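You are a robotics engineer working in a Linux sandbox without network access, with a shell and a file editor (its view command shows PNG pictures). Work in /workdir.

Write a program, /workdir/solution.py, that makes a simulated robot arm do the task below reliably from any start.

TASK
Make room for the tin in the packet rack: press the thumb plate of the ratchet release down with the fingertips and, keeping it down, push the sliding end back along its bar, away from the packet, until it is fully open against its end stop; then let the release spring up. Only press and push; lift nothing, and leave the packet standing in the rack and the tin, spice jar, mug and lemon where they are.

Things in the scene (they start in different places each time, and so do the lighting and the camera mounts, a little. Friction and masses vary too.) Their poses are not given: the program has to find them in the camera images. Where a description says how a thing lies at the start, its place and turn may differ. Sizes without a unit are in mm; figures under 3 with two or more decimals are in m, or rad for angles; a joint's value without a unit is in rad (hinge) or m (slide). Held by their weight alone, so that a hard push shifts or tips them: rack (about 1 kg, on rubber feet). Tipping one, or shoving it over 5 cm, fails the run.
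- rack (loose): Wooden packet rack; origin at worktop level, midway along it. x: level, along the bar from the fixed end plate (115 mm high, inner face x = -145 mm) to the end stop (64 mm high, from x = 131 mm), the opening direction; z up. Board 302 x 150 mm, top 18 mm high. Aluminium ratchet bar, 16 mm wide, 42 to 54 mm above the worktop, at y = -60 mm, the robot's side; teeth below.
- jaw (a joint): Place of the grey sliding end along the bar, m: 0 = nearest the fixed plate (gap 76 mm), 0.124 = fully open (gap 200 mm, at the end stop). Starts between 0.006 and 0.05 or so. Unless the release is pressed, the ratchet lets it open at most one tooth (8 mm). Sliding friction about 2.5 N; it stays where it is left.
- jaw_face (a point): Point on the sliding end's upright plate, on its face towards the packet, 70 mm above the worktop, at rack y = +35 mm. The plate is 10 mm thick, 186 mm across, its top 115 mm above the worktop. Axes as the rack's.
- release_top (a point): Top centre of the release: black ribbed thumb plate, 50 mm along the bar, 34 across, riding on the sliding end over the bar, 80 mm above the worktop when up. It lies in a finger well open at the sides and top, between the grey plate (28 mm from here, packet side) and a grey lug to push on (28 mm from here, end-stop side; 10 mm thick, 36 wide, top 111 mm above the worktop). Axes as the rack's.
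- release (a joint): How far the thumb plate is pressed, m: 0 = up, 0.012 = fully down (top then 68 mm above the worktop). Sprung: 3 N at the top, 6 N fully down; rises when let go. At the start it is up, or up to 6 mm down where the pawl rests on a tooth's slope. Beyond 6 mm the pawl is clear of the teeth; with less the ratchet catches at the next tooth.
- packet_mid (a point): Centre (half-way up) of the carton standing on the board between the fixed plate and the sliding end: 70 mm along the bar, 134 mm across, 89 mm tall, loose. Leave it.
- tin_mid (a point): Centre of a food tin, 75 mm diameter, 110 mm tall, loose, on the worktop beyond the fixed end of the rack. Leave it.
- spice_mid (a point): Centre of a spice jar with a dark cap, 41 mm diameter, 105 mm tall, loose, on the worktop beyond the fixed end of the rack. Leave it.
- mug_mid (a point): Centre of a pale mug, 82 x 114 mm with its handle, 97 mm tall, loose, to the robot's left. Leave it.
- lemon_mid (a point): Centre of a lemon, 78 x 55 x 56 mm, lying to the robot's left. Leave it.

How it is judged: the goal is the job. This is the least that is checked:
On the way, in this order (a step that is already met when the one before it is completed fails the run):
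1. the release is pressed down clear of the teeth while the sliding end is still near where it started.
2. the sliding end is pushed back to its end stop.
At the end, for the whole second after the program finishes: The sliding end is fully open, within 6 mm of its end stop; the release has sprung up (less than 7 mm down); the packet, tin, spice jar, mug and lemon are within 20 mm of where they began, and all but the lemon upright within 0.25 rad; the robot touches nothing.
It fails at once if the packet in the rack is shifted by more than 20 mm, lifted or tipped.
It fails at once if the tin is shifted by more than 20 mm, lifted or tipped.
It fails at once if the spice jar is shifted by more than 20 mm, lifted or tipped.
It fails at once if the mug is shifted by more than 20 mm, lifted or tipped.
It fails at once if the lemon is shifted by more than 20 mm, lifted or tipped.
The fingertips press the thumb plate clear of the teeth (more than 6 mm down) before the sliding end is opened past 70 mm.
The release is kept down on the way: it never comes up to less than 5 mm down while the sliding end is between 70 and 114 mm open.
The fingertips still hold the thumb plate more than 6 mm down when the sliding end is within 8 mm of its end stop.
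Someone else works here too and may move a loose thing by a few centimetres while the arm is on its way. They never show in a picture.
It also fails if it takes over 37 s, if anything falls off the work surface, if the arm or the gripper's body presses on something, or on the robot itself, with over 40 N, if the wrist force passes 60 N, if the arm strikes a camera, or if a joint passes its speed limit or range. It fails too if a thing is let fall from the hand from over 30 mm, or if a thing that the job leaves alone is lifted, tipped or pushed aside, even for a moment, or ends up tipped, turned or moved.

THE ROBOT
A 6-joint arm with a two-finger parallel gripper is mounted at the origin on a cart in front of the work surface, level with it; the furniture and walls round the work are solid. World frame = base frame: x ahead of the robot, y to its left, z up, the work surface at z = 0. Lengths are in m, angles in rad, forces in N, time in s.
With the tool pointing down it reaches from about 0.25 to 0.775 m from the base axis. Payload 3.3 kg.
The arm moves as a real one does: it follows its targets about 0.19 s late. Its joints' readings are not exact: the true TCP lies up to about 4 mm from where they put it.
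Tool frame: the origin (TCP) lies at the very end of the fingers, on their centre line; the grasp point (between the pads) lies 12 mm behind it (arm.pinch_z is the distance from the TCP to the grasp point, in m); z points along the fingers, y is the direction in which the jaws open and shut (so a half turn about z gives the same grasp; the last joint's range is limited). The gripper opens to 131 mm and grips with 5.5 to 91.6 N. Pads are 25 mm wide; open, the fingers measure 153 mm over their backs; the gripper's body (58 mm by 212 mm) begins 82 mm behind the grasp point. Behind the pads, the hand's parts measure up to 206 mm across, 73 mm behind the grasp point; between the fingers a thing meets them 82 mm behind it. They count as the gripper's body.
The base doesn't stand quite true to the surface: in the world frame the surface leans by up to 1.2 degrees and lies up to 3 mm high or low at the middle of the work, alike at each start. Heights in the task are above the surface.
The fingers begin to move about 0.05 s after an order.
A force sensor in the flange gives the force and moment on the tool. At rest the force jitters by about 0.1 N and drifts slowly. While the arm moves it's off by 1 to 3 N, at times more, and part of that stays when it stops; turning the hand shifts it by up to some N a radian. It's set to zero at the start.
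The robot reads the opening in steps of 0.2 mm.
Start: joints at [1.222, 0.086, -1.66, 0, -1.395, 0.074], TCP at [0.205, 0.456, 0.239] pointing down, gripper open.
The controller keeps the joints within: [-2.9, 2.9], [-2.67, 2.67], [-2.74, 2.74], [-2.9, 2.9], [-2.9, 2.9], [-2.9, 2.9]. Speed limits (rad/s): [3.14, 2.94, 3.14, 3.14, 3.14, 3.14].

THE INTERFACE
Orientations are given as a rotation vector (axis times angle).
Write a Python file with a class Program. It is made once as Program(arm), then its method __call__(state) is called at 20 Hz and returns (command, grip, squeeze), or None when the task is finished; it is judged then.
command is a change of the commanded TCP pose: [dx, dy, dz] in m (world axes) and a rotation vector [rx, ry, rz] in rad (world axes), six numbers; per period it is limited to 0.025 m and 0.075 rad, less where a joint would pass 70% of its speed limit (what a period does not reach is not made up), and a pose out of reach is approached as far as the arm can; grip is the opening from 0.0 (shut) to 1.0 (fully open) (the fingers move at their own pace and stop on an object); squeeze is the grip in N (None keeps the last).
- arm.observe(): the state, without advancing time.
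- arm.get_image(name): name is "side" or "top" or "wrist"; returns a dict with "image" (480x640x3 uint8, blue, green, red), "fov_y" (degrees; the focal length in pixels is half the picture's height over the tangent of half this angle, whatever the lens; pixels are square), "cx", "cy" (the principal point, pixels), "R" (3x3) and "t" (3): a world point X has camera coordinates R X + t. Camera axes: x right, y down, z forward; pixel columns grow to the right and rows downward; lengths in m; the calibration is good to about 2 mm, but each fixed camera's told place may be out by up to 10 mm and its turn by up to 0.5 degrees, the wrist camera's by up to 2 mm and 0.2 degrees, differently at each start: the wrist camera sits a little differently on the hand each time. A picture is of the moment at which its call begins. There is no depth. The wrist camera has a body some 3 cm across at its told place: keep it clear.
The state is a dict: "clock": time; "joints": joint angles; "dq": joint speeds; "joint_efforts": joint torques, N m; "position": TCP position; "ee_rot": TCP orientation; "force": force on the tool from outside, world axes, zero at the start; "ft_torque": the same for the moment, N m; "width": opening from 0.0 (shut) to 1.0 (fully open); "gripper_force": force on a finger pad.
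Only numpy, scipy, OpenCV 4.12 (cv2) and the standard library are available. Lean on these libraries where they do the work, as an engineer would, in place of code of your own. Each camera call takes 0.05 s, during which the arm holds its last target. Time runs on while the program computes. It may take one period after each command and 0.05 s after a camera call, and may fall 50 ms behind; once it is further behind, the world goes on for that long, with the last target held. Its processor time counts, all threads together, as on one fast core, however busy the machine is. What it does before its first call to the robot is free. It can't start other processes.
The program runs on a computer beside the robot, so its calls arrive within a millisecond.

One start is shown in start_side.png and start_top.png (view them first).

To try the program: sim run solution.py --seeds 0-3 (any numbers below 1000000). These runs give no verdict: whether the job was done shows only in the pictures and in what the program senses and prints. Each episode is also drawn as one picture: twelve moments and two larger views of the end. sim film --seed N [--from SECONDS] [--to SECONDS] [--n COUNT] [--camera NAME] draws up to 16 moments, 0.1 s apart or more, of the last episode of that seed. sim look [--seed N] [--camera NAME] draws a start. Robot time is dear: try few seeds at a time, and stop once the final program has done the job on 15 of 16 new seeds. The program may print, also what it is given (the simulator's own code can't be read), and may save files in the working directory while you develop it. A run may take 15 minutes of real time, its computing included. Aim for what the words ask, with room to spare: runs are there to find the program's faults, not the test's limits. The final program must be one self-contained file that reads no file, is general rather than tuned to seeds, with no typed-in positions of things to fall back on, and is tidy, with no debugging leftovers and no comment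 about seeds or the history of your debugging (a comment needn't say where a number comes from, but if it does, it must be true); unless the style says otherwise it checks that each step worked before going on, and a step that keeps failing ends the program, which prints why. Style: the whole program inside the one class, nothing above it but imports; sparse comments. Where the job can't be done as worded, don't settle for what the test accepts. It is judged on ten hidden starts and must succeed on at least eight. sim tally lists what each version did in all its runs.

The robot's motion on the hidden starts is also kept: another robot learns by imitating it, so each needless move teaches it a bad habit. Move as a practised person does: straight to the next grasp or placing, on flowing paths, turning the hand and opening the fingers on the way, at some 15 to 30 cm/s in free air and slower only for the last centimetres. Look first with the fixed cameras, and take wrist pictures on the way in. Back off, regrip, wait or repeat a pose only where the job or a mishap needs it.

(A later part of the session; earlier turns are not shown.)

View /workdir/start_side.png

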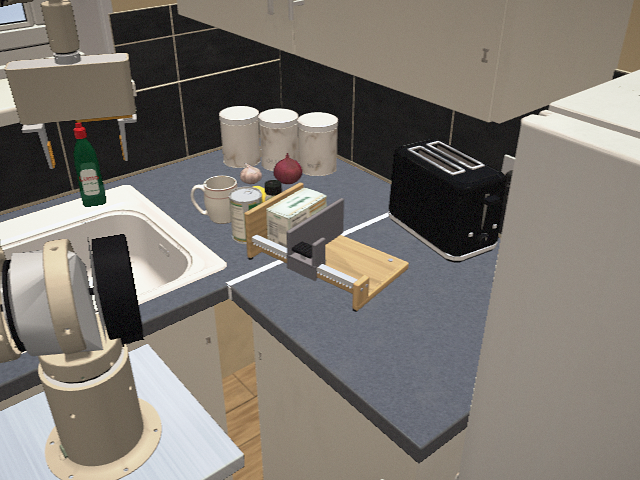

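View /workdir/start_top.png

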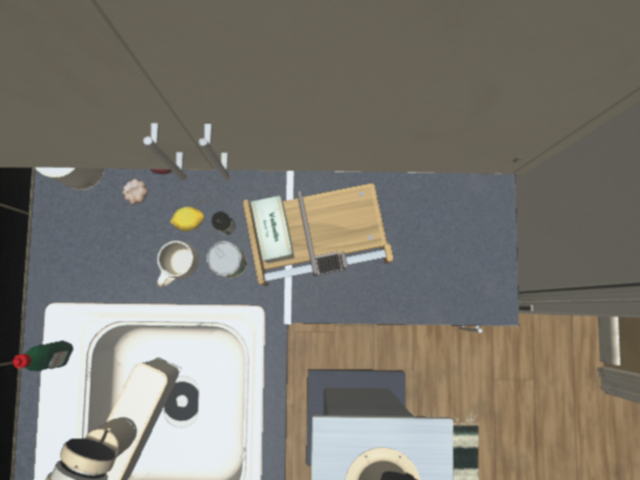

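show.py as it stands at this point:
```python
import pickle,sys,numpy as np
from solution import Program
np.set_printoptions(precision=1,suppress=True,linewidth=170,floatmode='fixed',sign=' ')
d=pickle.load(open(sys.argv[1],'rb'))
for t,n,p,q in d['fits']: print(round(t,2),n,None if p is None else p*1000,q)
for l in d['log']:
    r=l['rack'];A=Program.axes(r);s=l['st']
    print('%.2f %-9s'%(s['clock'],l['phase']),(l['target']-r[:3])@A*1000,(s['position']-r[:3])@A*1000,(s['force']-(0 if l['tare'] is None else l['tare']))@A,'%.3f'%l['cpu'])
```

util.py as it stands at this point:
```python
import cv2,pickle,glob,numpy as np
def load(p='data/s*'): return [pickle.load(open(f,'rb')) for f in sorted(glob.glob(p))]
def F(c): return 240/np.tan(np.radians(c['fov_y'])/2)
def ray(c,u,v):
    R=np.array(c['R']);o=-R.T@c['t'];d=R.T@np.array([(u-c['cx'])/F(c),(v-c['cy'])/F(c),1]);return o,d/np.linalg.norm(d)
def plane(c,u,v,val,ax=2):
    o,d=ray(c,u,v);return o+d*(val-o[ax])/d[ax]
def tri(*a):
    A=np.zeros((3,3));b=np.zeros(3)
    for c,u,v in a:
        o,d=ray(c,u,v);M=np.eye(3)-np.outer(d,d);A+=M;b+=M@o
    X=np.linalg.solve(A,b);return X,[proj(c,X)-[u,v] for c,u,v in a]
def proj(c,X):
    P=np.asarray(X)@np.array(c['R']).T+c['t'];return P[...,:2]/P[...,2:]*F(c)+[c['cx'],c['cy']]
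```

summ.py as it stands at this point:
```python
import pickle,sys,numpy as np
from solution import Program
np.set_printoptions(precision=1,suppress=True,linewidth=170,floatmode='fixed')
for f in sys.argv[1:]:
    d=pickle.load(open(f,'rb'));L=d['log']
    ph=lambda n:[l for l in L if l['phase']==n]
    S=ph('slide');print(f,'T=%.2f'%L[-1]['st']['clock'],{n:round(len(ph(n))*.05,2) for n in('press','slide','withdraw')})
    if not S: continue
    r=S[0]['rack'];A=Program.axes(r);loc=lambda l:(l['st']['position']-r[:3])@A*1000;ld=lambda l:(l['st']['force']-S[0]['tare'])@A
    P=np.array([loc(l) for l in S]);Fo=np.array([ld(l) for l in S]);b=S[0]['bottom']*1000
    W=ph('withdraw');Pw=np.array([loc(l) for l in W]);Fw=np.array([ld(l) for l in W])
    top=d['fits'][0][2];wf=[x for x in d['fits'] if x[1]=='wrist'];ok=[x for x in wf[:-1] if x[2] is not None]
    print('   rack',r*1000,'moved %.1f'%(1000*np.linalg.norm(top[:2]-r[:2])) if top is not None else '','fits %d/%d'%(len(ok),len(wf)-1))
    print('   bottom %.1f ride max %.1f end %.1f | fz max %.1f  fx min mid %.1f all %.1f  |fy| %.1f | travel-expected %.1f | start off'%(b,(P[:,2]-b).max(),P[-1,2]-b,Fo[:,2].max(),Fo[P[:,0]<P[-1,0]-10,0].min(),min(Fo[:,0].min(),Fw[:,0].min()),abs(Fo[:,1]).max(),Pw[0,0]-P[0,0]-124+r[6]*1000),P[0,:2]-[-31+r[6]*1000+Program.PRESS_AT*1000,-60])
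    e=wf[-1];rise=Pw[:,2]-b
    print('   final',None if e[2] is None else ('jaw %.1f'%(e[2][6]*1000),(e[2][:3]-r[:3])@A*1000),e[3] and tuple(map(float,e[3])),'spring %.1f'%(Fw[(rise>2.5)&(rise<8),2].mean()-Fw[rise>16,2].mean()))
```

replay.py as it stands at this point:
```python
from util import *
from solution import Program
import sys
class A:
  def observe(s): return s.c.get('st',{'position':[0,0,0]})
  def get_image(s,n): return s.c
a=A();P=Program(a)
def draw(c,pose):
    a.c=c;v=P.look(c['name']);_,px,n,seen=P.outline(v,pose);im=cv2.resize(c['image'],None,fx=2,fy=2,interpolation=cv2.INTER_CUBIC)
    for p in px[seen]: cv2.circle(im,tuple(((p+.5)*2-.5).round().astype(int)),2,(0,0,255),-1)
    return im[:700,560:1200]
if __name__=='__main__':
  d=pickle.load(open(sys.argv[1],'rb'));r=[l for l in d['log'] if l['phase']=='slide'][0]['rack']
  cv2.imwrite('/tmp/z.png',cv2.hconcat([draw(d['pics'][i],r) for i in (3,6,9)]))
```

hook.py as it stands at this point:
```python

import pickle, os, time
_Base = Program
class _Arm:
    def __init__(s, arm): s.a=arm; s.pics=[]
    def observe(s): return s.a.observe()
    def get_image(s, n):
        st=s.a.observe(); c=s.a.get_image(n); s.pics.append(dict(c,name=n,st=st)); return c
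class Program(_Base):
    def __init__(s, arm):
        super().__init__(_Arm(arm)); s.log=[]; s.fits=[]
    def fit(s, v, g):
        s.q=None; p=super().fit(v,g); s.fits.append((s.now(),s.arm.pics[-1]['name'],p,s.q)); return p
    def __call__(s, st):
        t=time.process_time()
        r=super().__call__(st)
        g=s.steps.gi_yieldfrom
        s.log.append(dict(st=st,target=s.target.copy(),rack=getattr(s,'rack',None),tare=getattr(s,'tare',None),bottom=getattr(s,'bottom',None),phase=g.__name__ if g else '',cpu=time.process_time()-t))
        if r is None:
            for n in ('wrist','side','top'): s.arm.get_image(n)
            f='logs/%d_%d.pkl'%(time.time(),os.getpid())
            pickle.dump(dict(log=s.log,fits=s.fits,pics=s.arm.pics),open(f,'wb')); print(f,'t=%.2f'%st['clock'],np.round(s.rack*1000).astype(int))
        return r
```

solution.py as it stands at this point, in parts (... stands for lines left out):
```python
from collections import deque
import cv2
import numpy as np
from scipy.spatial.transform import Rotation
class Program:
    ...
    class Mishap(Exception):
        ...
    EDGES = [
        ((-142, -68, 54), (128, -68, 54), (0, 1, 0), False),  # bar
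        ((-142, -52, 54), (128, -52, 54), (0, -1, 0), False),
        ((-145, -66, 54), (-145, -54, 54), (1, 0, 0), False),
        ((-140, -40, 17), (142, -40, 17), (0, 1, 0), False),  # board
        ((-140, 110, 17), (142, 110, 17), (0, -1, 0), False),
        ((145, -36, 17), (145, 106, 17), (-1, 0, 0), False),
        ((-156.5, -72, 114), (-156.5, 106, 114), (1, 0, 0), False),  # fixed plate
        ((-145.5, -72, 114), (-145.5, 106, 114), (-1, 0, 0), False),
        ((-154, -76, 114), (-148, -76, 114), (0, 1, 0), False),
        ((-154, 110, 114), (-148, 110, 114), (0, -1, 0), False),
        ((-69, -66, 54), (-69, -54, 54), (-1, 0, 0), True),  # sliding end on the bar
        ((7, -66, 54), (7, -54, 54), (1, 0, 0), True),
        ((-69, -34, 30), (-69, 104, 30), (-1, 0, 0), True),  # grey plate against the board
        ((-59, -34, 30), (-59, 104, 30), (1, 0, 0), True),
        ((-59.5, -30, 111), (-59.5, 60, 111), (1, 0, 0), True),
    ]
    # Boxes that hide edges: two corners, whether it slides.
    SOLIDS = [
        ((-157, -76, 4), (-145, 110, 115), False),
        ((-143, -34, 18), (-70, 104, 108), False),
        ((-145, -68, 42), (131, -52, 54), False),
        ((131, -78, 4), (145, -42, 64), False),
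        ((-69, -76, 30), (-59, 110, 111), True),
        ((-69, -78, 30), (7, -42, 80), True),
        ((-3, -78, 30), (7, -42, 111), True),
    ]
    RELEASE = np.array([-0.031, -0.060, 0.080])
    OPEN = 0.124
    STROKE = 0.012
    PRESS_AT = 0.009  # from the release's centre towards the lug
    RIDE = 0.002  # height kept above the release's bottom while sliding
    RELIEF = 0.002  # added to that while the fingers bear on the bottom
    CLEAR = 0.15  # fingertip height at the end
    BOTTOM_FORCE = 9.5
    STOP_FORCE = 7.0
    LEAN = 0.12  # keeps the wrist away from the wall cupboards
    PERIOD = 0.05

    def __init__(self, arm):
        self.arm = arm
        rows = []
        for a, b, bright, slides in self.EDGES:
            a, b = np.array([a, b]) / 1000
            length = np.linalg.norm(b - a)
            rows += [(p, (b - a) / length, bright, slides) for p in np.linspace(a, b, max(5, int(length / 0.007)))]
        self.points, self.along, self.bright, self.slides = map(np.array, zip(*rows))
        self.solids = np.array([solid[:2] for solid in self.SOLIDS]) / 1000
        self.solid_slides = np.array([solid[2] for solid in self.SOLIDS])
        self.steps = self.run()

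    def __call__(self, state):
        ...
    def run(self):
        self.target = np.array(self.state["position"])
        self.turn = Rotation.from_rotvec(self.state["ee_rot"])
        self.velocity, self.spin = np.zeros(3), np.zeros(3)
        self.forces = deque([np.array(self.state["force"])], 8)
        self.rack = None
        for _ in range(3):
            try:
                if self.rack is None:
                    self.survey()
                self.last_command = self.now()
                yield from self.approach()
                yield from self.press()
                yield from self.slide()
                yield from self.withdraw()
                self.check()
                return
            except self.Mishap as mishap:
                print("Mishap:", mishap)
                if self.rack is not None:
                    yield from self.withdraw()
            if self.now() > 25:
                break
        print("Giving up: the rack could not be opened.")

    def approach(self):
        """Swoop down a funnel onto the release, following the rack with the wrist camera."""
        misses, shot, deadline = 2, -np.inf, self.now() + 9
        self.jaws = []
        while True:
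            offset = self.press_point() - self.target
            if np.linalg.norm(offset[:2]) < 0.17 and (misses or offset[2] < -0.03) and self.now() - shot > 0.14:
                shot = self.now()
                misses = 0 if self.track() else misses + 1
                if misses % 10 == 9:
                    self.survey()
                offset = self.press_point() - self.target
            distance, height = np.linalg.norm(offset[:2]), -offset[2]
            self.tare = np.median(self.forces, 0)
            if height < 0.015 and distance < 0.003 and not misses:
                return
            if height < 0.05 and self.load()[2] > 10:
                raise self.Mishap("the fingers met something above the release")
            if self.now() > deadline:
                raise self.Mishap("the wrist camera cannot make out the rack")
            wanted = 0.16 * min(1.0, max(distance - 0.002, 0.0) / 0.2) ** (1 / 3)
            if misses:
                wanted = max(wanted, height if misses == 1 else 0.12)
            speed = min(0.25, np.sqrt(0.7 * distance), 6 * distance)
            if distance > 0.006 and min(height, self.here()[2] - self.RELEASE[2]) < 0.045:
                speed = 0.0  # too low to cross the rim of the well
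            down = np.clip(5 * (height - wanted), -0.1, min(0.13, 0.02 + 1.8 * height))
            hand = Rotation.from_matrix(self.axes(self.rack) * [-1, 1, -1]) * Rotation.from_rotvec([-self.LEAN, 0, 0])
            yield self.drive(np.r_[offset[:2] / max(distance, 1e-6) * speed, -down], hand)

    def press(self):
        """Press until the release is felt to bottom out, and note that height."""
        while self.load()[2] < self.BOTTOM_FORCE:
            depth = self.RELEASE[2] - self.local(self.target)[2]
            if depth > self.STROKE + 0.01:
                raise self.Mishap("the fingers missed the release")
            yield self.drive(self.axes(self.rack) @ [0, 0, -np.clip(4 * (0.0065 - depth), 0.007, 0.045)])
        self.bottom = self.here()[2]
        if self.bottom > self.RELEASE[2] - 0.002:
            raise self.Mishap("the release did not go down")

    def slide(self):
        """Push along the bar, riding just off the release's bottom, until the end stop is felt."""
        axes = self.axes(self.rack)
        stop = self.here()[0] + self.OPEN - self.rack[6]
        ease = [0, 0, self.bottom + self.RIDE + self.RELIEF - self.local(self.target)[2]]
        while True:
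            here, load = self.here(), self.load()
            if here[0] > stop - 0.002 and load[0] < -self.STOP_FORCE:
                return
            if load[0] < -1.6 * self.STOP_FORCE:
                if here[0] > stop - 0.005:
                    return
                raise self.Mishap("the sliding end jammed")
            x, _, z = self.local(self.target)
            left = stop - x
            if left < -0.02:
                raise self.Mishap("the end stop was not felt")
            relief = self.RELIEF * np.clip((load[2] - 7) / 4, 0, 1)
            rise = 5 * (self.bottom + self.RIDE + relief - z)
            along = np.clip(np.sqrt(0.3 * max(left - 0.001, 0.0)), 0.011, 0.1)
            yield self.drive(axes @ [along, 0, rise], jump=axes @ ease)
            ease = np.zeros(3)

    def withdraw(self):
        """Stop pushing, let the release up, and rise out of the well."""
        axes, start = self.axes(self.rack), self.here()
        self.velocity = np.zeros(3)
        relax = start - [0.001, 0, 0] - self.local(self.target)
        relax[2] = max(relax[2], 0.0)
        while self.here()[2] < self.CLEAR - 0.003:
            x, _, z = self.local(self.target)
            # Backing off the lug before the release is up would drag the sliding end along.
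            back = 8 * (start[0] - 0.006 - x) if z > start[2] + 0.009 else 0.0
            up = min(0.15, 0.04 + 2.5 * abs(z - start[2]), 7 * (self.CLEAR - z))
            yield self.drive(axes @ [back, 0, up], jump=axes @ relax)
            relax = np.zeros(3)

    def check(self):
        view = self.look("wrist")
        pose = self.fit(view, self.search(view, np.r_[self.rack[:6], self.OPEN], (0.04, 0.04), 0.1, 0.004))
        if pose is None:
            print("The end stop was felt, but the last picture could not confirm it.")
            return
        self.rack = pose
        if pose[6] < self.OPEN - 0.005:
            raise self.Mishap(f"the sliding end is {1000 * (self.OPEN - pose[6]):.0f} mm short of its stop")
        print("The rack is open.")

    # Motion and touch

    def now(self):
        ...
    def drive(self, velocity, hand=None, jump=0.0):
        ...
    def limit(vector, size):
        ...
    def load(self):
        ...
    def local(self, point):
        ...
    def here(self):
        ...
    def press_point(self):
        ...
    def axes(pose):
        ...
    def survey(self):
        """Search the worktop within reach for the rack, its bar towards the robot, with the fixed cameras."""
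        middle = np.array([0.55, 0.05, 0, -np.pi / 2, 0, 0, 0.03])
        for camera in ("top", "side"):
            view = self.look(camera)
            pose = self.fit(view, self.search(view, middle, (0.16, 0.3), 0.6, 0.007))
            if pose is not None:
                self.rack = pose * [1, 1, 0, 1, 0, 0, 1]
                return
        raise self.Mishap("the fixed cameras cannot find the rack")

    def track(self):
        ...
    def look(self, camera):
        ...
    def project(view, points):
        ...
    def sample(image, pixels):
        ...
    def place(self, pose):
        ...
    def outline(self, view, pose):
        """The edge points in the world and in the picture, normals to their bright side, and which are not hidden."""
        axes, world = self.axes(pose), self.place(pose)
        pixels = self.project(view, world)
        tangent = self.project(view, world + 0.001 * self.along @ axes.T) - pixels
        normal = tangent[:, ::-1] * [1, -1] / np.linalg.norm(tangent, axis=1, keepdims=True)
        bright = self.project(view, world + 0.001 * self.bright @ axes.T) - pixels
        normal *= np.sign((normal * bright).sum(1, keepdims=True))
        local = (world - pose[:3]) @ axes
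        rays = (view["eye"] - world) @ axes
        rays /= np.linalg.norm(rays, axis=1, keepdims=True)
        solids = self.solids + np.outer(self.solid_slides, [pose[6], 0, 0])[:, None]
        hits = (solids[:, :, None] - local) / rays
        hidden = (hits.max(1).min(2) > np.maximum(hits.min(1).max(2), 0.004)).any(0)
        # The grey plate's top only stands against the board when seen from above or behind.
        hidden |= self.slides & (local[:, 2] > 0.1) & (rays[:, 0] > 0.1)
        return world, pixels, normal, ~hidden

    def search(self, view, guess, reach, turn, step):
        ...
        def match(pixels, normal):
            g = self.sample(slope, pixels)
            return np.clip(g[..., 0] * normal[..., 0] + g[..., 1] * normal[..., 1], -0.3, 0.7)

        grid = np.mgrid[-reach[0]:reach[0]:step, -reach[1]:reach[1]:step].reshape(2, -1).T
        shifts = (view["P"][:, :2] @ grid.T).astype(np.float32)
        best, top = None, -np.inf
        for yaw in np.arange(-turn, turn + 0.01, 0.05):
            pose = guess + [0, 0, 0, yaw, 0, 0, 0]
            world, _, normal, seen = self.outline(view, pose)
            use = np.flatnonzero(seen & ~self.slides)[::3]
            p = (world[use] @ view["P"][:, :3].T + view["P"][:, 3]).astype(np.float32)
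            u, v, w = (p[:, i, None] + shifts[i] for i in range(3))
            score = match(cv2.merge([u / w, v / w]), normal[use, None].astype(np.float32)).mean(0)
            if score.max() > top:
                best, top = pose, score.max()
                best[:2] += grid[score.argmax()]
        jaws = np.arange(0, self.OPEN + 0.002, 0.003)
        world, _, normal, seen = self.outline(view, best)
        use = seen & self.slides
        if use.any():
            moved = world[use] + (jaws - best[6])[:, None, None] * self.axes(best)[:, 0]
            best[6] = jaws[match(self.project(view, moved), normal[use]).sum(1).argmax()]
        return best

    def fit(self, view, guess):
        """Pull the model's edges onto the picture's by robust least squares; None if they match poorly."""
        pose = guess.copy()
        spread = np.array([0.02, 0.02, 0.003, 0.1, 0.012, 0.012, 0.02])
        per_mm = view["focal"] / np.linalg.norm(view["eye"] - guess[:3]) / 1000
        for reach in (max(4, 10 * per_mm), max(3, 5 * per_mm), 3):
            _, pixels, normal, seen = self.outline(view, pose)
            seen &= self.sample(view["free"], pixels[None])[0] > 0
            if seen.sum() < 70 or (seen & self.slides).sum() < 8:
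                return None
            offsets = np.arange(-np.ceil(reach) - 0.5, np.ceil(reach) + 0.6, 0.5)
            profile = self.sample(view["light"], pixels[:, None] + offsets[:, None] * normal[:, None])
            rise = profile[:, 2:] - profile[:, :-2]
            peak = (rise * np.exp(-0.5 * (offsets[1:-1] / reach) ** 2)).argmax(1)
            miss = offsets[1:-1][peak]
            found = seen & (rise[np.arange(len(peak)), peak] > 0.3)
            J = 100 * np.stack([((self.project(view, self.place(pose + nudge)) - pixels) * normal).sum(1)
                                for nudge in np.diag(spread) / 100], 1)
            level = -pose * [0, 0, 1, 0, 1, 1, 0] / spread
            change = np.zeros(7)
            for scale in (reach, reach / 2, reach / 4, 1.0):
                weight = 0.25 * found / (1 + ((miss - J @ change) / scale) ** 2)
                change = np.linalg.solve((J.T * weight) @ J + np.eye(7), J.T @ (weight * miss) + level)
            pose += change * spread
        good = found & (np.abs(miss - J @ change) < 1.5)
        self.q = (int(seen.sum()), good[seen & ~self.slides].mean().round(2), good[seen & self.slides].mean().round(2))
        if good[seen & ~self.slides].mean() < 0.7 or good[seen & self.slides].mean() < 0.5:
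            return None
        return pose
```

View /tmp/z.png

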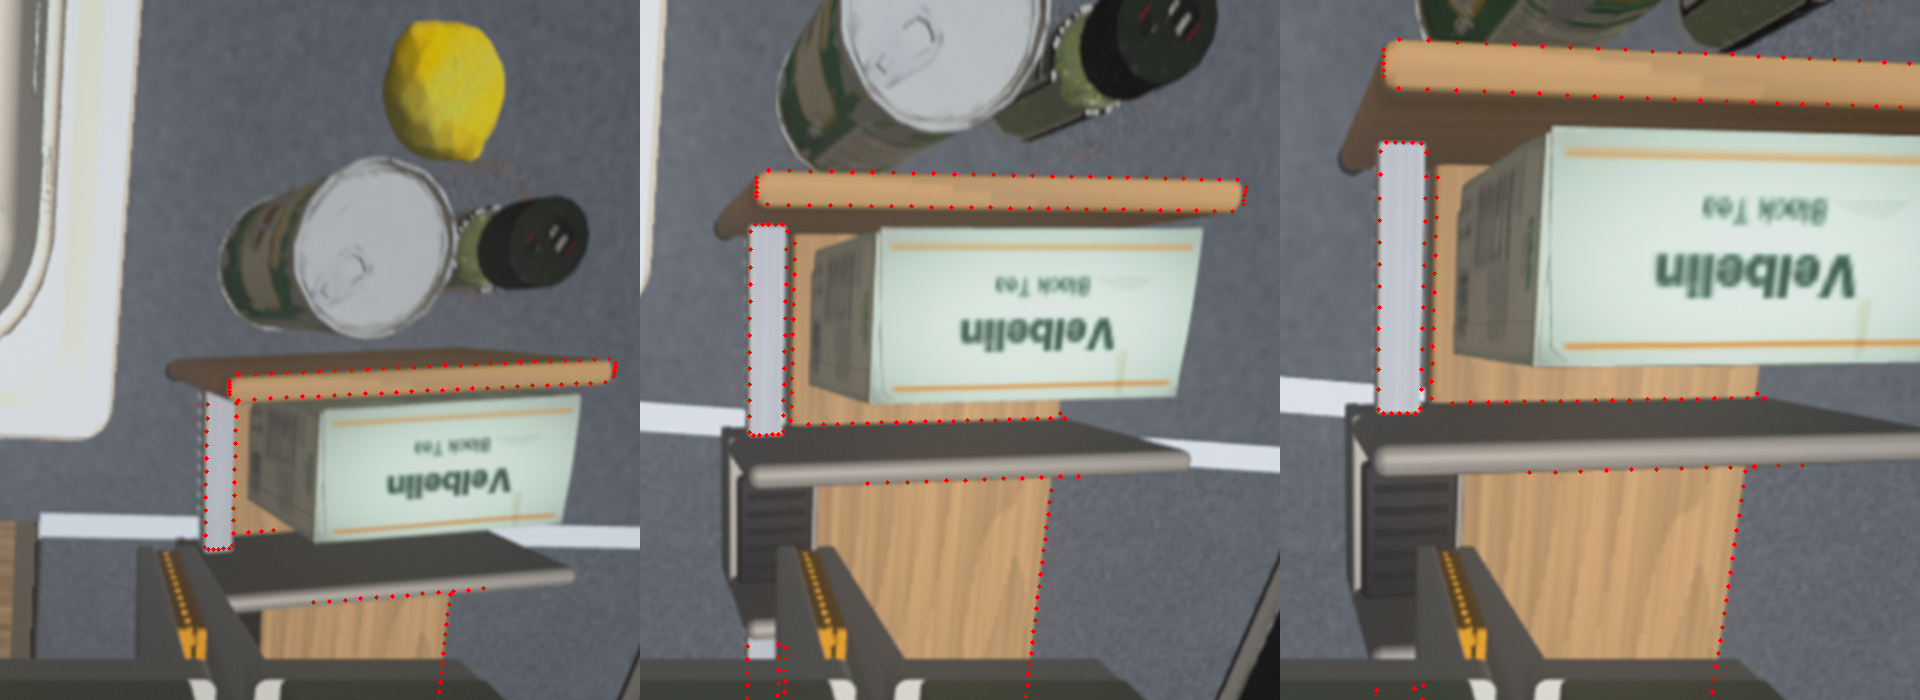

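```bash
cd /workdir; cat > /tmp/ed.py <<'E'
s=open('solution.py').read()
def R(a,b):
    global s
    assert a in s,a
    s=s.replace(a,b)
R('''        ((-59.5, -30, 111), (-59.5, 60, 111), (1, 0, 0), True),
''','')
R('''        # The grey plate's top only stands against the board when seen from above or behind.
        hidden |= self.slides & (local[:, 2] > 0.1) & (rays[:, 0] > 0.1)
''','')
R('(-59, 110, 111), True','(-59, 110, 115), True')
R('((-143, -34, 18), (-70, 104, 108), False),','((-143, -34, 18), (-62, 104, 108), False),  # the packet, with room for its play')
R('max(5, int(length / 0.007))','max(10, int(length / 0.007))')
R('''        ((-154, -76, 114), (-148, -76, 114), (0, 1, 0), False),
        ((-154, 110, 114), (-148, 110, 114), (0, -1, 0), False),
''','''        ((-153, -76, 114), (-149, -76, 114), (0, 1, 0), False),
        ((-153, 110, 114), (-149, 110, 114), (0, -1, 0), False),
''')
R('''            if seen.sum() < 70 or (seen & self.slides).sum() < 8:
''','''            if seen.sum() < 70:
''')
a=s.index('        self.q =')
s=s[:a]+'''        lengthwise = self.along[:, 0] > 0.5
        groups = [good[seen & kind] for kind in (lengthwise, ~lengthwise & ~self.slides, self.slides)]
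        shares = [group.mean() for group in groups if len(group) >= 10]
        self.q = (int(seen.sum()), *[round(float(g.mean()),2) if len(g) >= 10 else -1 for g in groups])
        return pose if len(shares) > 1 and min(shares) > 0.65 else None
'''
R('RIDE = 0.002 ','RIDE = 0.0025 ');R('RELIEF = 0.002 ','RELIEF = 0.0015 ')
open('solution.py','w').write(s)
E
python3 /tmp/ed.py; cat > stress.py <<'E'
from replay import *
np.set_printoptions(precision=1,suppress=True,linewidth=200)
rng=np.random.default_rng(0);cv2.setNumThreads(1)
tot=dict(ok=0,none=0,bad=0)
for f in sys.argv[1:]:
    d=pickle.load(open(f,'rb'));r=[l for l in d['log'] if l['phase']=='slide'][0]['rack']
    a.c=d['pics'][0];P.survey();q0=P.q;P.jaws=[];W=[c for c in d['pics'] if c['name']=='wrist'][:-2];o=[];top=P.rack.copy()
    for c in W:
        a.c=c;ok=P.track();o.append('%.1f'%(P.jaws[-1]*1000) if ok else '-')
    print(f,'top jaw %.1f'%(top[6]*1000),q0,' '.join(o),P.q)
    r=P.rack.copy();J=list(P.jaws);ref=P.press_point();row=''
    for c in W[2:]:
        a.c=c
        for k in range(8):
            an=rng.uniform(0,6.28);m=rng.uniform(.005,.055)
            P.rack=r+[m*np.cos(an),m*np.sin(an),0,rng.uniform(-.15,.15)*(k%2),0,0,0];P.jaws=list(J)
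            ok=P.track();e=np.linalg.norm((P.press_point()-ref)[:2])
            res='none' if not ok else 'ok' if e<.004 and abs(P.rack[3]-r[3])<.02 else 'bad'
            tot[res]+=1;row+={'none':'-','ok':'.','bad':'X'}[res]
            if res=='bad': print('    bad',round(c['st']['position'][2],3),(P.press_point()-ref)*1000,P.q,P.jaws[-1])
        row+=' '
    a.c=[c for c in d['pics'] if c['name']=='wrist'][-2];P.rack=r;print('   ',row,end=' ');P.check();print('    ',P.rack[6]*1000,P.q)
print(tot)
E
python3 stress.py old/* logs/*; python3 -c "
from replay import *
for d in load():
  for n in ('top','side'):
    a.c=d[n];v=P.look(n);p=P.fit(v,P.search(v,np.array([0.55, 0.05, 0, -np.pi / 2, 0, 0, 0.03]),(.16,.3),.6,.007));print(n,None if p is None else p.round(3),P.q)"
```

```text
old/1799217304_1365.pkl top jaw 47.7 (237, 0.93, 1.0, 1.0) 48.3 48.9 49.0 48.6 49.0 48.9 48.8 49.6 52.3 (101, 0.94, -1, 1.0)
    ........ ........ ........ ........ ........ ........ .--.--.-  The rack is open.
     124.32231611444308 (123, 0.98, 1.0, 1.0)
old/1799217305_1359.pkl top jaw 9.1 (201, 1.0, 0.96, 1.0) 9.6 9.5 9.0 9.0 9.1 8.0 7.9 8.0 7.9 (128, 1.0, 1.0, 1.0)
    ........ ........ ........ ........ ........ ........ ........  The rack is open.
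     124.17978778872252 (123, 1.0, 1.0, 1.0)
old/1799217306_1361.pkl top jaw 47.2 (238, 0.93, 1.0, 1.0) - 49.0 49.1 48.9 48.9 48.9 49.0 49.1 55.7 (102, 0.93, -1, 1.0)
    ........ ........ ........ ........ ........ ....-.-. ......-.  The rack is open.
     124.30527179445484 (123, 0.95, 1.0, 1.0)
old/1799217307_1366.pkl top jaw 16.1 (229, 0.98, 1.0, 1.0) 16.7 17.8 17.6 17.9 17.3 16.9 17.0 16.8 16.7 (151, 0.97, 0.98, 0.97)
    ........ ........ ........ ........ ........ ........ ........  The rack is open.
     124.77210244997563 (122, 0.98, 1.0, 1.0)
logs/1799217430_1510.pkl top jaw 47.6 (236, 0.84, 0.95, 1.0) 47.6 48.7 48.8 48.9 48.9 48.5 48.6 48.9 53.8 (103, 0.93, -1, 1.0)
    ........ ........ ........ ........ ........ --.-..-. -..-....  The rack is open.
     124.09706705444819 (125, 0.96, 1.0, 1.0)
logs/1799217433_1509.pkl top jaw 41.0 (217, 1.0, 0.97, 1.0) 40.6 40.7 40.5 40.4 40.3 39.9 39.7 39.9 40.6 (106, 1.0, 1.0, 1.0)
    ........ ........ ........ ........ ........ ........ ...-..-.  The rack is open.
     123.95335892535451 (125, 1.0, 1.0, 1.0)
logs/1799217433_1512.pkl top jaw 40.7 (221, 1.0, 0.86, 1.0) 42.6 42.6 42.2 41.9 41.5 41.1 41.0 41.0 42.0 (106, 1.0, 1.0, 1.0)
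    ........ ........ ........ ........ ........ .......- --....--  The rack is open.
     123.89188106267437 (125, 1.0, 1.0, 1.0)
logs/1799217434_1513.pkl top jaw 6.6 (218, 0.87, 0.95, 1.0) 9.9 9.9 9.4 10.0 - 9.0 8.2 8.2 8.3 (128, 0.98, 1.0, 1.0)
    ........ ........ ....-... ........ ........ ........ ........  The rack is open.
     124.01219916843691 (125, 1.0, 1.0, 1.0)
logs/1799217463_1541.pkl top jaw 6.5 (217, 0.95, 1.0, 1.0) - 6.5 6.5 8.8 8.2 8.0 8.0 8.2 7.6 (126, 0.98, 1.0, 1.0)
    bad 0.237 [-1.8  6.1 -1.3] (96, 0.98, 0.98, -1) 0.0
    bad 0.237 [-1.7  6.1 -1.3] (96, 0.98, 0.98, -1) 0.0
    bad 0.237 [-1.7  6.1 -1.3] (96, 0.98, 0.98, -1) 0.0
    bad 0.237 [-1.8  6.1 -1.2] (96, 0.98, 0.98, -1) 0.0
    bad 0.237 [-1.8  6.1 -1.2] (96, 0.98, 0.98, -1) 0.0
    bad 0.237 [-1.8  6.1 -1.2] (96, 0.98, 0.98, -1) 0.0
    bad 0.237 [-1.8  6.1 -1.2] (96, 0.98, 0.98, -1) 0.0
    XX.XXXXX ........ ........ ........ ........ ........ ........  The rack is open.
     124.00875503661076 (125, 1.0, 1.0, 1.0)
logs/1799217473_1544.pkl top jaw 16.8 (228, 0.98, 1.0, 1.0) 17.2 17.0 16.3 16.8 16.8 16.6 16.4 16.5 16.2 16.1 16.1 16.0 16.1 16.2 16.2 (132, 1.0, 1.0, 1.0)
    ........ ........ ........ ........ ........ ........ ........ ........ ........ ........ ........ ........ ........  The rack is open.
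     123.86628005013584 (125, 0.95, 1.0, 1.0)
{'ok': 579, 'none': 22, 'bad': 7}
top [ 4.950e-01  1.550e-01  2.000e-03 -1.811e+00 -7.000e-03  1.000e-03
  1.600e-02] (229, 0.98, 1.0, 1.0)
side [ 4.970e-01  1.680e-01  1.000e-03 -1.806e+00 -1.000e-03  2.000e-03
  1.800e-02] (191, 0.88, 1.0, 0.96)
top [ 5.520e-01 -8.200e-02  1.000e-03 -1.796e+00 -1.100e-02 -1.000e-03
  9.000e-03] (201, 1.0, 0.96, 1.0)
side [ 0.541 -0.081 -0.002 -1.792 -0.015 -0.012  0.006] (201, 0.81, 0.91, 1.0)
top [ 5.580e-01  1.370e-01  1.000e-03 -1.195e+00 -1.100e-02 -4.000e-03
  4.800e-02] (237, 0.93, 1.0, 1.0)
side [ 0.56   0.14  -0.003 -1.201 -0.016 -0.007  0.044] (211, 0.91, 1.0, 0.93)
top [ 5.33e-01  1.75e-01 -1.00e-03 -1.34e+00 -2.00e-03 -4.00e-03  4.70e-02] (238, 0.93, 1.0, 1.0)
side [ 0.539  0.151 -0.002 -1.35  -0.014 -0.009  0.046] (193, 0.88, 0.97, 0.95)
top [ 5.140e-01 -9.200e-02  1.000e-03 -1.768e+00 -8.000e-03  0.000e+00
  4.100e-02] (217, 1.0, 0.97, 1.0)
side [ 5.170e-01 -8.600e-02  3.000e-03 -1.756e+00  1.000e-03 -1.000e-03
  3.900e-02] (194, 0.86, 0.95, 0.79)
top [ 5.820e-01  1.470e-01 -1.000e-03 -1.222e+00 -2.000e-03 -5.000e-03
  4.800e-02] (236, 0.84, 0.95, 1.0)
side [ 5.83e-01  1.35e-01 -1.00e-03 -1.22e+00 -7.00e-03 -8.00e-03  4.60e-02] (211, 0.91, 1.0, 1.0)
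```

```bash
cd /workdir; cat > /tmp/ed.py <<'E'
s=open('solution.py').read()
def R(a,b):
    global s
    assert a in s,a
    s=s.replace(a,b)
R('''            best[6] = jaws[match(self.project(view, moved), normal[use]).sum(1).argmax()]
''','''            score = match(self.project(view, moved), normal[use]).sum(1)
            if score.max() > 4:
                best[6] = jaws[score.argmax()]
''')
R('self.jaws = []','self.jaws = [self.rack[6]]')
R('''            here, load = self.here(), self.load()
''','''            here, load = self.here(), self.load()
            self.rack[6] = self.OPEN - max(stop - here[0], 0.0)
''')
R('''        while self.here()[2] < self.CLEAR - 0.003:
''','''        self.felt = []
        while self.here()[2] < self.CLEAR - 0.003:
            self.felt.append((self.here()[2], self.load()[2]))
''')
R('''    def check(self):
''','''    def check(self):
        """The release must have followed the fingers up, and the sliding end must be seen at its stop."""
        height, force = np.transpose(self.felt)
        rise = height - self.bottom
        spring = force[(rise > 0.003) & (rise < 0.008)] - np.median(force[rise > self.STROKE + 0.004])
        if len(spring) and spring.max() < 1.0:
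            raise self.Mishap("the release did not spring up")
''')
R('np.r_[self.rack[:6], self.OPEN], (0.04','self.rack, (0.04')
R('''        self.rack = None
        for''','''        self.tare, self.rack = np.zeros(3), None
        for''')
open('solution.py','w').write(s)
E
python3 /tmp/ed.py
sed -i 's/s.fits.append((s.now(),s.arm.pics\[-1\]\[.name.\],p,s.q))/s.fits.append((s.now(),s.arm.pics[-1]["name"],None if p is None else p.copy(),s.q))/; s/rack=getattr(s,.rack.,None),/rack=None if s.rack is None else s.rack.copy(),/' hook.py
sed -i "s/r=S\[0\]\['rack'\]/r=ph('press')[0]['rack']/" summ.py
sed -i "s/l\['phase'\]=='slide'/l['phase']=='press'/; s/P.rack=r;print('   ',row,end=' ');P.check();.*/print('   ',row)/" stress.py
python3 stress.py old/* logs/* | tail -4
cat > hook2.py <<'E'

_B2=Program
class Program(_B2):
    fake=None
    def look(s,camera):
        v=super().look(camera)
        if s.fake is None:
            g=np.random.default_rng(int(abs(v['eye'][0])*1e6));an=g.uniform(0,6.28)
            s.fake=0.035*np.array([np.cos(an),np.sin(an),0]);s.until=g.uniform(.16,.23);print('fake',s.fake.round(3),round(s.until,3))
        if s.state['position'][2]<s.until: s.fake=s.fake*0
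        v['eye']=v['eye']+s.fake;v['P'][:,3]-=v['P'][:,:3]@s.fake
        return v
E
mv logs/* old/; cat solution.py hook.py hook2.py > dev2.py; sim run dev2.py --seeds 10-13 | grep -v drawn; python3 summ.py logs/*; for f in logs/*; do python3 show.py $f | grep -E "wrist|top" ; echo; done;  python3 show.py $(ls -t logs/*|head -1) | grep approach | tail -32
```

```text
    ........ ........ ........ ........ ........ ........ ........ 
logs/1799217473_1544.pkl top jaw 16.8 (228, 0.98, 1.0, 1.0) 17.2 17.0 16.3 16.8 16.8 16.6 16.4 16.5 16.2 16.1 16.1 16.0 16.1 16.2 16.2 (132, 1.0, 1.0, 1.0)
    ........ ........ ........ ........ ........ ........ ........ ........ ........ ........ ........ ........ ........ 
{'ok': 586, 'none': 22, 'bad': 0}
seed 10: ran (9.95 s)
  peaks (forces smoothed over 0.04 s; joint_speed as a share of its limit): {'wrist_N': 17.12, 'joint_speed': 0.23}
  printed:
    fake [-0.    -0.035  0.   ] 0.18
    The rack is open.
    logs/1799217697_1775.pkl t=8.45 [  531   -90    -1 -1732    -2     1   124]
seed 11: ran (9.77 s, 0.07 s of it while the program computed)
  peaks (forces smoothed over 0.04 s; joint_speed as a share of its limit): {'wrist_N': 16.67, 'joint_speed': 0.28}
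  printed:
    fake [-0.035 -0.005  0.   ] 0.191
    The rack is open.
    logs/1799217700_1776.pkl t=8.27 [  488  -103     0 -1843    -3     6   124]
seed 12: ran (9.3 s, 0.1 s of it while the program computed)
  peaks (forces smoothed over 0.04 s; joint_speed as a share of its limit): {'wrist_N': 13.64, 'joint_speed': 0.4}
  printed:
    fake [-0.015  0.032  0.   ] 0.221
    The rack is open.
    logs/1799217699_1777.pkl t=7.80 [  574    82    -1 -1162    -1    -5   124]
seed 13: ran (10.65 s, 0.05 s of it while the program computed)
  peaks (forces smoothed over 0.04 s; joint_speed as a share of its limit): {'wrist_N': 13.16, 'joint_speed': 0.18}
  printed:
    fake [-0.022 -0.027  0.   ] 0.171
    The rack is open.
    logs/1799217706_1778.pkl t=9.15 [  546   199     0 -1943    -2     1   124]
4 run
logs/1799217697_1775.pkl T=8.45 {'press': 1.2, 'slide': 2.0, 'withdraw': 1.05}
   rack [  530.6   -88.7     0.2 -1734.9    -2.4    -4.9    16.1] moved 32.6 fits 11/16
   bottom 73.3 ride max 1.8 end 1.3 | fz max 15.4  fx min mid -4.4 all -7.2  |fy| 6.0 | travel-expected 4.0 | start off [-0.3  0.3]
   final ('jaw 123.9', array([ 1.5,  1.1, -1.1])) (125.0, 1.0, 1.0, 1.0) spring 4.0
logs/1799217699_1777.pkl T=7.80 {'press': 1.45, 'slide': 2.05, 'withdraw': 1.1}
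   rack [  571.9    81.9     0.1 -1165.0     1.5   -10.8     7.8]  fits 7/14
   bottom 71.3 ride max 2.2 end 1.3 | fz max 13.6  fx min mid -5.3 all -9.3  |fy| 4.9 | travel-expected 1.6 | start off [-0.1  0.2]
   final ('jaw 124.0', array([ 1.1,  1.8, -0.7])) (125.0, 1.0, 1.0, 1.0) spring 3.0
logs/1799217700_1776.pkl T=8.27 {'press': 0.9, 'slide': 2.5, 'withdraw': 1.05}
   rack [  489.4  -100.5    -1.1 -1843.5    -5.5     7.0    24.6] moved 47.7 fits 11/13
   bottom 75.6 ride max 1.5 end 1.1 | fz max 15.4  fx min mid -4.0 all -7.1  |fy| 5.6 | travel-expected 7.6 | start off [-0.1  0.4]
   final ('jaw 123.9', array([ 2.8, -0.7,  1.3])) (122.0, 1.0, 1.0, 0.97) spring 3.6
logs/1799217706_1778.pkl T=9.15 {'press': 1.5, 'slide': 2.3, 'withdraw': 1.1}
   rack [  546.4   200.5    -0.1 -1945.0    -2.8     0.3    39.5] moved 21.9 fits 13/27
   bottom 71.0 ride max 1.8 end 1.2 | fz max 13.9  fx min mid -4.8 all -7.5  |fy| 4.5 | travel-expected 7.1 | start off [-0.3  0.1]
   final ('jaw 124.1', array([ 1.1,  0.5, -0.3])) (122.0, 0.96, 1.0, 1.0) spring 3.1
0.05 top [  532.3  -121.2     0.1 -1735.4    -4.7    -4.1    16.5] (200, 1.0, 0.99, 1.0)
2.1 wrist [  529.0  -121.5     5.4 -1729.9    15.0    12.3    16.9] (102, 0.78, 0.96, 1.0)
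2.25 wrist None (93, 0.49, 0.9, -1)
2.25 wrist None (93, 0.49, 0.9, -1)
2.4 wrist [  529.2  -125.1    -1.0 -1734.1    -3.1    -5.6    16.4] (115, 0.81, 0.78, 1.0)
2.55 wrist [  529.7  -124.7    -1.3 -1735.3    -3.9    -3.2    16.2] (145, 1.0, 1.0, 1.0)
2.7 wrist [  529.5  -124.3    -0.8 -1735.7    -4.1    -4.3    16.1] (150, 1.0, 0.98, 1.0)
2.85 wrist [  529.7  -124.1    -0.2 -1734.3    -4.3    -8.2    15.8] (176, 1.0, 1.0, 1.0)
3.0 wrist [  530.0  -123.8    -0.2 -1733.7    -2.0    -6.0    15.6] (157, 1.0, 1.0, 1.0)
3.15 wrist None (145, 0.74, 0.23, 0.83)
3.15 wrist [  530.9   -88.2    -0.8 -1731.8    -1.6    -1.7    15.0] (90, 1.0, 1.0, -1)
3.3 wrist None (76, 0.91, -1, -1)
3.3 wrist None (76, 0.91, -1, -1)
3.45 wrist [  532.1   -83.0    -0.8 -1732.4    -2.7    -0.6    21.2] (94, 0.98, -1, 0.97)
3.6 wrist [  531.0   -88.7    -0.6 -1734.1    -3.7     0.0    16.4] (98, 1.0, 1.0, 1.0)
3.75 wrist [  530.3   -89.3     0.4 -1735.5    -2.3    -6.8    15.7] (135, 1.0, 1.0, 1.0)
3.9 wrist [  530.3   -89.4     0.6 -1735.5    -2.3    -6.1    15.6] (133, 1.0, 1.0, 1.0)
8.5 wrist [  531.4   -90.4    -0.9 -1732.3    -2.4     0.9   123.9] (125, 1.0, 1.0, 1.0)

0.1 top None (205, 0.96, 0.64, 1.0)
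1.55 wrist None None
1.55 wrist None None
1.7 wrist None None
1.7 wrist None None
1.85 wrist None None
1.85 wrist None None
2.0 wrist [  557.7   112.0    -1.1 -1161.7    -2.6    -8.6     4.2] (75, 1.0, 0.98, -1)
2.15 wrist None (119, 0.26, 0.2, 0.0)
2.15 wrist [  571.7    80.7    -0.6 -1162.9    -0.9    -8.8     4.2] (93, 1.0, 0.98, -1)
2.3 wrist [  571.2    81.1    -0.4 -1165.4     0.3   -10.6     8.4] (118, 1.0, 0.98, 1.0)
2.45 wrist [  571.4    81.0     0.5 -1165.6    -3.4   -12.1     7.8] (135, 1.0, 0.95, 1.0)
2.6 wrist [  571.6    81.7     0.0 -1164.7     1.4   -11.1     7.8] (139, 1.0, 0.95, 1.0)
2.75 wrist [  571.8    82.0    -0.1 -1164.7     2.0   -10.6     7.9] (141, 0.99, 0.98, 1.0)
2.9 wrist [  572.0    81.9     0.3 -1165.2     1.0   -11.0     7.7] (133, 0.98, 1.0, 1.0)
7.85 wrist [  574.0    81.6    -0.6 -1162.5    -0.6    -4.6   124.0] (125, 1.0, 1.0, 1.0)

0.12 top [  442.2  -107.1     1.4 -1841.1   -14.5    -2.0    24.5] (218, 1.0, 0.99, 1.0)
1.97 wrist None (89, 0.31, 0.78, -1)
1.97 wrist [  453.6  -109.2     0.2 -1836.7     2.2    -2.7    26.5] (86, 0.71, 0.83, -1)
2.12 wrist [  453.6  -108.8     0.1 -1840.0     1.4    -1.7    25.7] (100, 0.69, 0.98, 1.0)
2.27 wrist [  453.3  -108.6    -0.5 -1843.7    -3.9    -3.0    25.9] (115, 0.76, 0.98, 1.0)
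2.42 wrist [  452.8  -108.6    -0.0 -1849.4    -9.2    -1.7    25.4] (132, 0.77, 0.93, 1.0)
2.57 wrist [  453.2  -108.3     0.2 -1843.7    -5.3    -3.9    24.6] (149, 0.8, 1.0, 0.97)
2.72 wrist [  452.7  -107.5     0.7 -1844.5    -3.9    -4.2    24.2] (146, 0.95, 1.0, 0.97)
2.87 wrist None (168, 0.04, 0.25, 0.59)
2.87 wrist [  488.4  -102.1     0.1 -1844.7    -3.0    -0.8    24.0] (159, 0.9, 1.0, 0.97)
3.02 wrist [  489.0  -101.1    -1.7 -1843.0    -4.0     7.1    24.5] (126, 0.95, 1.0, 0.97)
3.17 wrist [  488.8  -100.8    -1.5 -1843.0    -3.6     6.3    24.3] (106, 1.0, 1.0, 0.97)
3.32 wrist [  489.6  -100.8    -0.1 -1844.9    -3.1     8.4    24.1] (104, 1.0, 1.0, 0.97)
3.47 wrist [  489.4  -100.4    -1.7 -1842.8    -7.6     7.5    24.5] (123, 1.0, 1.0, 0.97)
8.32 wrist [  488.0  -103.1     0.2 -1843.2    -3.1     6.2   123.9] (122, 1.0, 1.0, 0.97)

0.1 top [  538.4   180.1     2.2 -1940.2    -4.6     2.6    38.5] (235, 0.91, 0.95, 1.0)
1.2 wrist None (131, 0.67, 0.08, 1.0)
1.2 wrist [  524.3   171.6     0.1 -1944.3    -3.4     2.3    40.0] (129, 0.85, 1.0, 1.0)
1.35 wrist [  524.0   171.9     0.3 -1943.9    -3.6     0.4    39.8] (140, 0.75, 1.0, 1.0)
1.5 wrist [  523.9   172.1     0.3 -1945.5    -4.2     0.4    39.6] (153, 0.76, 1.0, 1.0)
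1.65 wrist [  523.6   172.5     0.6 -1945.9    -2.8    -0.5    39.3] (156, 0.74, 1.0, 1.0)
1.8 wrist [  524.2   172.7    -0.4 -1945.8    -5.9    -0.9    39.6] (167, 0.83, 1.0, 1.0)
1.95 wrist [  523.9   173.1     0.6 -1947.9    -6.3     0.5    39.5] (125, 1.0, 1.0, 1.0)
2.1 wrist [  523.9   171.8    -0.1 -1944.1    -2.0     0.6    37.2] (109, 1.0, -1, 0.97)
2.25 wrist None (105, 0.21, 0.1, 0.24)
2.25 wrist None None
2.4 wrist None (101, 0.19, 0.1, 0.21)
2.4 wrist None None
2.55 wrist None (103, 0.12, 0.0, 0.14)
2.55 wrist None None
2.7 wrist None (95, 0.27, -1, 0.21)
2.7 wrist None None
2.85 wrist None (107, 0.75, 0.0, 0.34)
2.85 wrist None None
3.0 wrist None (130, 0.82, 0.23, 0.34)
3.0 wrist None (79, 0.99, -1, -1)
3.15 wrist None (166, 0.78, 0.24, 0.34)
3.15 wrist [  545.9   198.9    -0.2 -1944.5    -2.6    -0.3    33.0] (97, 0.98, 1.0, -1)
3.3 wrist [  545.9   199.2    -0.2 -1944.6    -2.3    -0.4    36.6] (96, 1.0, 1.0, -1)
3.45 wrist [  545.8   200.5     0.9 -1946.5    -4.7    -2.9    38.8] (135, 0.99, 1.0, 0.97)
3.6 wrist [  546.5   200.9    -0.3 -1945.4    -4.2     0.4    39.8] (118, 0.99, 1.0, 1.0)
3.75 wrist [  546.6   201.0    -0.2 -1944.2    -2.6     0.8    40.0] (113, 0.99, 1.0, 1.0)
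3.9 wrist [  546.5   200.8    -0.1 -1945.2    -2.3     0.6    40.0] (106, 1.0, 1.0, 1.0)
9.2 wrist [  546.4   199.3    -0.4 -1943.1    -2.3     0.5   124.1] (122, 0.96, 1.0, 1.0)

2.00 approach  [ 17.4 -61.2 144.3] [ 10.4 -73.0 181.0] [ 1.8  2.1 -1.4] 0.003
2.05 approach  [ 17.7 -60.5 131.6] [ 13.0 -69.0 174.6] [ 0.6  1.7 -0.1] 0.036
2.15 approach  [ 17.7 -60.4 125.9] [ 15.7 -63.7 160.3] [-0.1  0.6 -0.7] 0.003
2.20 approach  [ 17.7 -60.1 121.7] [ 16.5 -62.5 153.6] [-0.2 -1.4  0.5] 0.091
2.30 approach  [ 17.7 -60.0 121.3] [ 16.9 -61.1 139.8] [-0.3 -0.7 -0.7] 0.003
2.35 approach  [ 17.7 -60.0 127.5] [ 17.4 -61.1 134.1] [-0.2 -0.6 -1.3] 0.086
2.45 approach  [ 17.7 -60.0 132.3] [ 17.6 -60.9 126.5] [-1.0 -0.0 -0.5] 0.002
2.50 approach  [ 17.8 -60.0 142.3] [ 17.7 -60.9 125.0] [-1.6 -0.1 -0.1] 0.085
2.60 approach  [ 17.8 -60.0 147.3] [ 17.9 -60.8 125.1] [-1.3 -0.3  0.3] 0.003
2.65 approach  [ 17.8 -60.0 157.3] [ 18.8 -61.2 126.5] [ 0.2 -0.4 -0.8] 0.101
2.75 approach  [ 17.8 -60.0 162.3] [ 19.0 -60.9 135.6] [-0.6  0.1  0.0] 0.004
2.80 approach  [ 17.9 -60.0 172.3] [ 18.2 -60.2 141.3] [-0.9  0.2  0.4] 0.080
2.90 approach  [ 17.9 -60.0 177.3] [ 17.4 -59.7 153.0] [ 0.3 -0.9  0.6] 0.003
2.95 approach  [ 17.9 -60.0 187.3] [ 17.3 -59.6 158.1] [-0.6  0.4  0.5] 0.087
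3.05 approach  [ 17.9 -60.0 190.6] [ 17.5 -59.7 168.4] [ 0.5 -0.9  0.1] 0.003
3.10 approach  [ 50.9 -69.5 192.4] [ 55.2 -70.5 173.4] [ 0.1 -1.0  0.1] 0.087
3.20 approach  [ 47.5 -68.5 191.9] [ 55.3 -70.5 183.1] [ 0.6  0.0 -0.1] 0.003
3.25 approach  [ 33.9 -65.3 184.6] [ 51.3 -70.1 186.8] [ 0.6  0.7  1.4] 0.030
3.35 approach  [ 28.9 -63.7 179.2] [ 48.6 -67.9 192.6] [ 0.4 -0.1  0.7] 0.002
3.40 approach  [ 22.1 -61.5 165.6] [ 46.0 -66.6 193.0] [ 1.0  0.9  0.4] 0.031
3.50 approach  [ 20.4 -61.0 159.1] [ 39.0 -65.5 188.0] [ 0.1 -1.5  0.5] 0.003
3.55 approach  [ 18.6 -60.4 146.5] [ 34.2 -64.3 183.6] [-0.4  0.2  0.9] 0.023
3.65 approach  [ 18.3 -60.3 140.0] [ 26.1 -62.7 170.7] [-0.2  0.7 -1.2] 0.002
3.70 approach  [ 17.7 -60.1 127.3] [ 22.8 -62.1 165.0] [ 1.0 -1.7 -2.9] 0.033
3.80 approach  [ 17.6 -60.1 122.1] [ 17.6 -60.1 153.9] [-0.1  0.7 -0.2] 0.003
3.85 approach  [ 17.5 -60.0 112.5] [ 16.8 -59.8 147.9] [-0.1 -1.1 -1.1] 0.022
3.95 approach  [ 17.5 -60.0 108.6] [ 16.9 -59.9 134.6] [-0.2 -0.9  0.4] 0.002
4.00 approach  [ 17.5 -60.0 105.0] [ 17.2 -60.2 128.7] [ 1.1  1.2 -0.0] 0.002
4.05 approach  [ 17.5 -60.0 101.8] [ 17.2 -60.1 123.1] [ 0.9  0.0 -0.9] 0.002
4.10 approach  [ 17.5 -60.0  98.8] [ 17.1 -60.0 117.8] [ 0.3  0.1 -0.6] 0.002
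4.15 approach  [ 17.5 -60.0  96.1] [ 17.2 -60.0 113.0] [-1.0  0.6 -0.8] 0.002
4.20 approach  [ 17.5 -60.0  93.7] [ 17.3 -60.1 108.8] [-0.9 -0.5 -0.3] 0.002
```

```bash
cd /workdir; cat > /tmp/ed.py <<'E'
s=open('solution.py').read()
def R(a,b):
    global s
    assert a in s,a
    s=s.replace(a,b)
R('def fit(self, view, guess):','def fit(self, view, guess, least=0.6):')
R('min(shares) > 0.65','min(shares) > least')
R('(0.16, 0.3), 0.6, 0.007))','(0.16, 0.3), 0.6, 0.007), least=0.45)')
R('if self.bottom > self.RELEASE[2] - 0.002:','if self.bottom > self.RELEASE[2]:')
R('4 * (0.0065 - depth)','4 * (0.006 - depth)')
open('solution.py','w').write(s)
E
python3 /tmp/ed.py; sed -i 's/def fit(s, v, g):/def fit(s, v, g, **k):/; s/super().fit(v,g)/super().fit(v,g,**k)/' hook.py
cat > diff.py <<'E'
from util import *
import sys
T=[]
for f in sys.argv[1:]:
    p=pickle.load(open(f,'rb'))['pics'];a=p[0]['image'][150:320,110:520];b=p[-1]['image'][150:320,110:520]
    T.append(cv2.addWeighted(a,.5,b,.5,0))
while len(T)%4:T.append(T[0]*0)
cv2.imwrite('/tmp/z.png',cv2.resize(cv2.vconcat([cv2.hconcat(T[i:i+4]) for i in range(0,len(T),4)]),None,fx=1.3,fy=1.3))
E
python3 diff.py old/* logs/*
```

View /tmp/z.png

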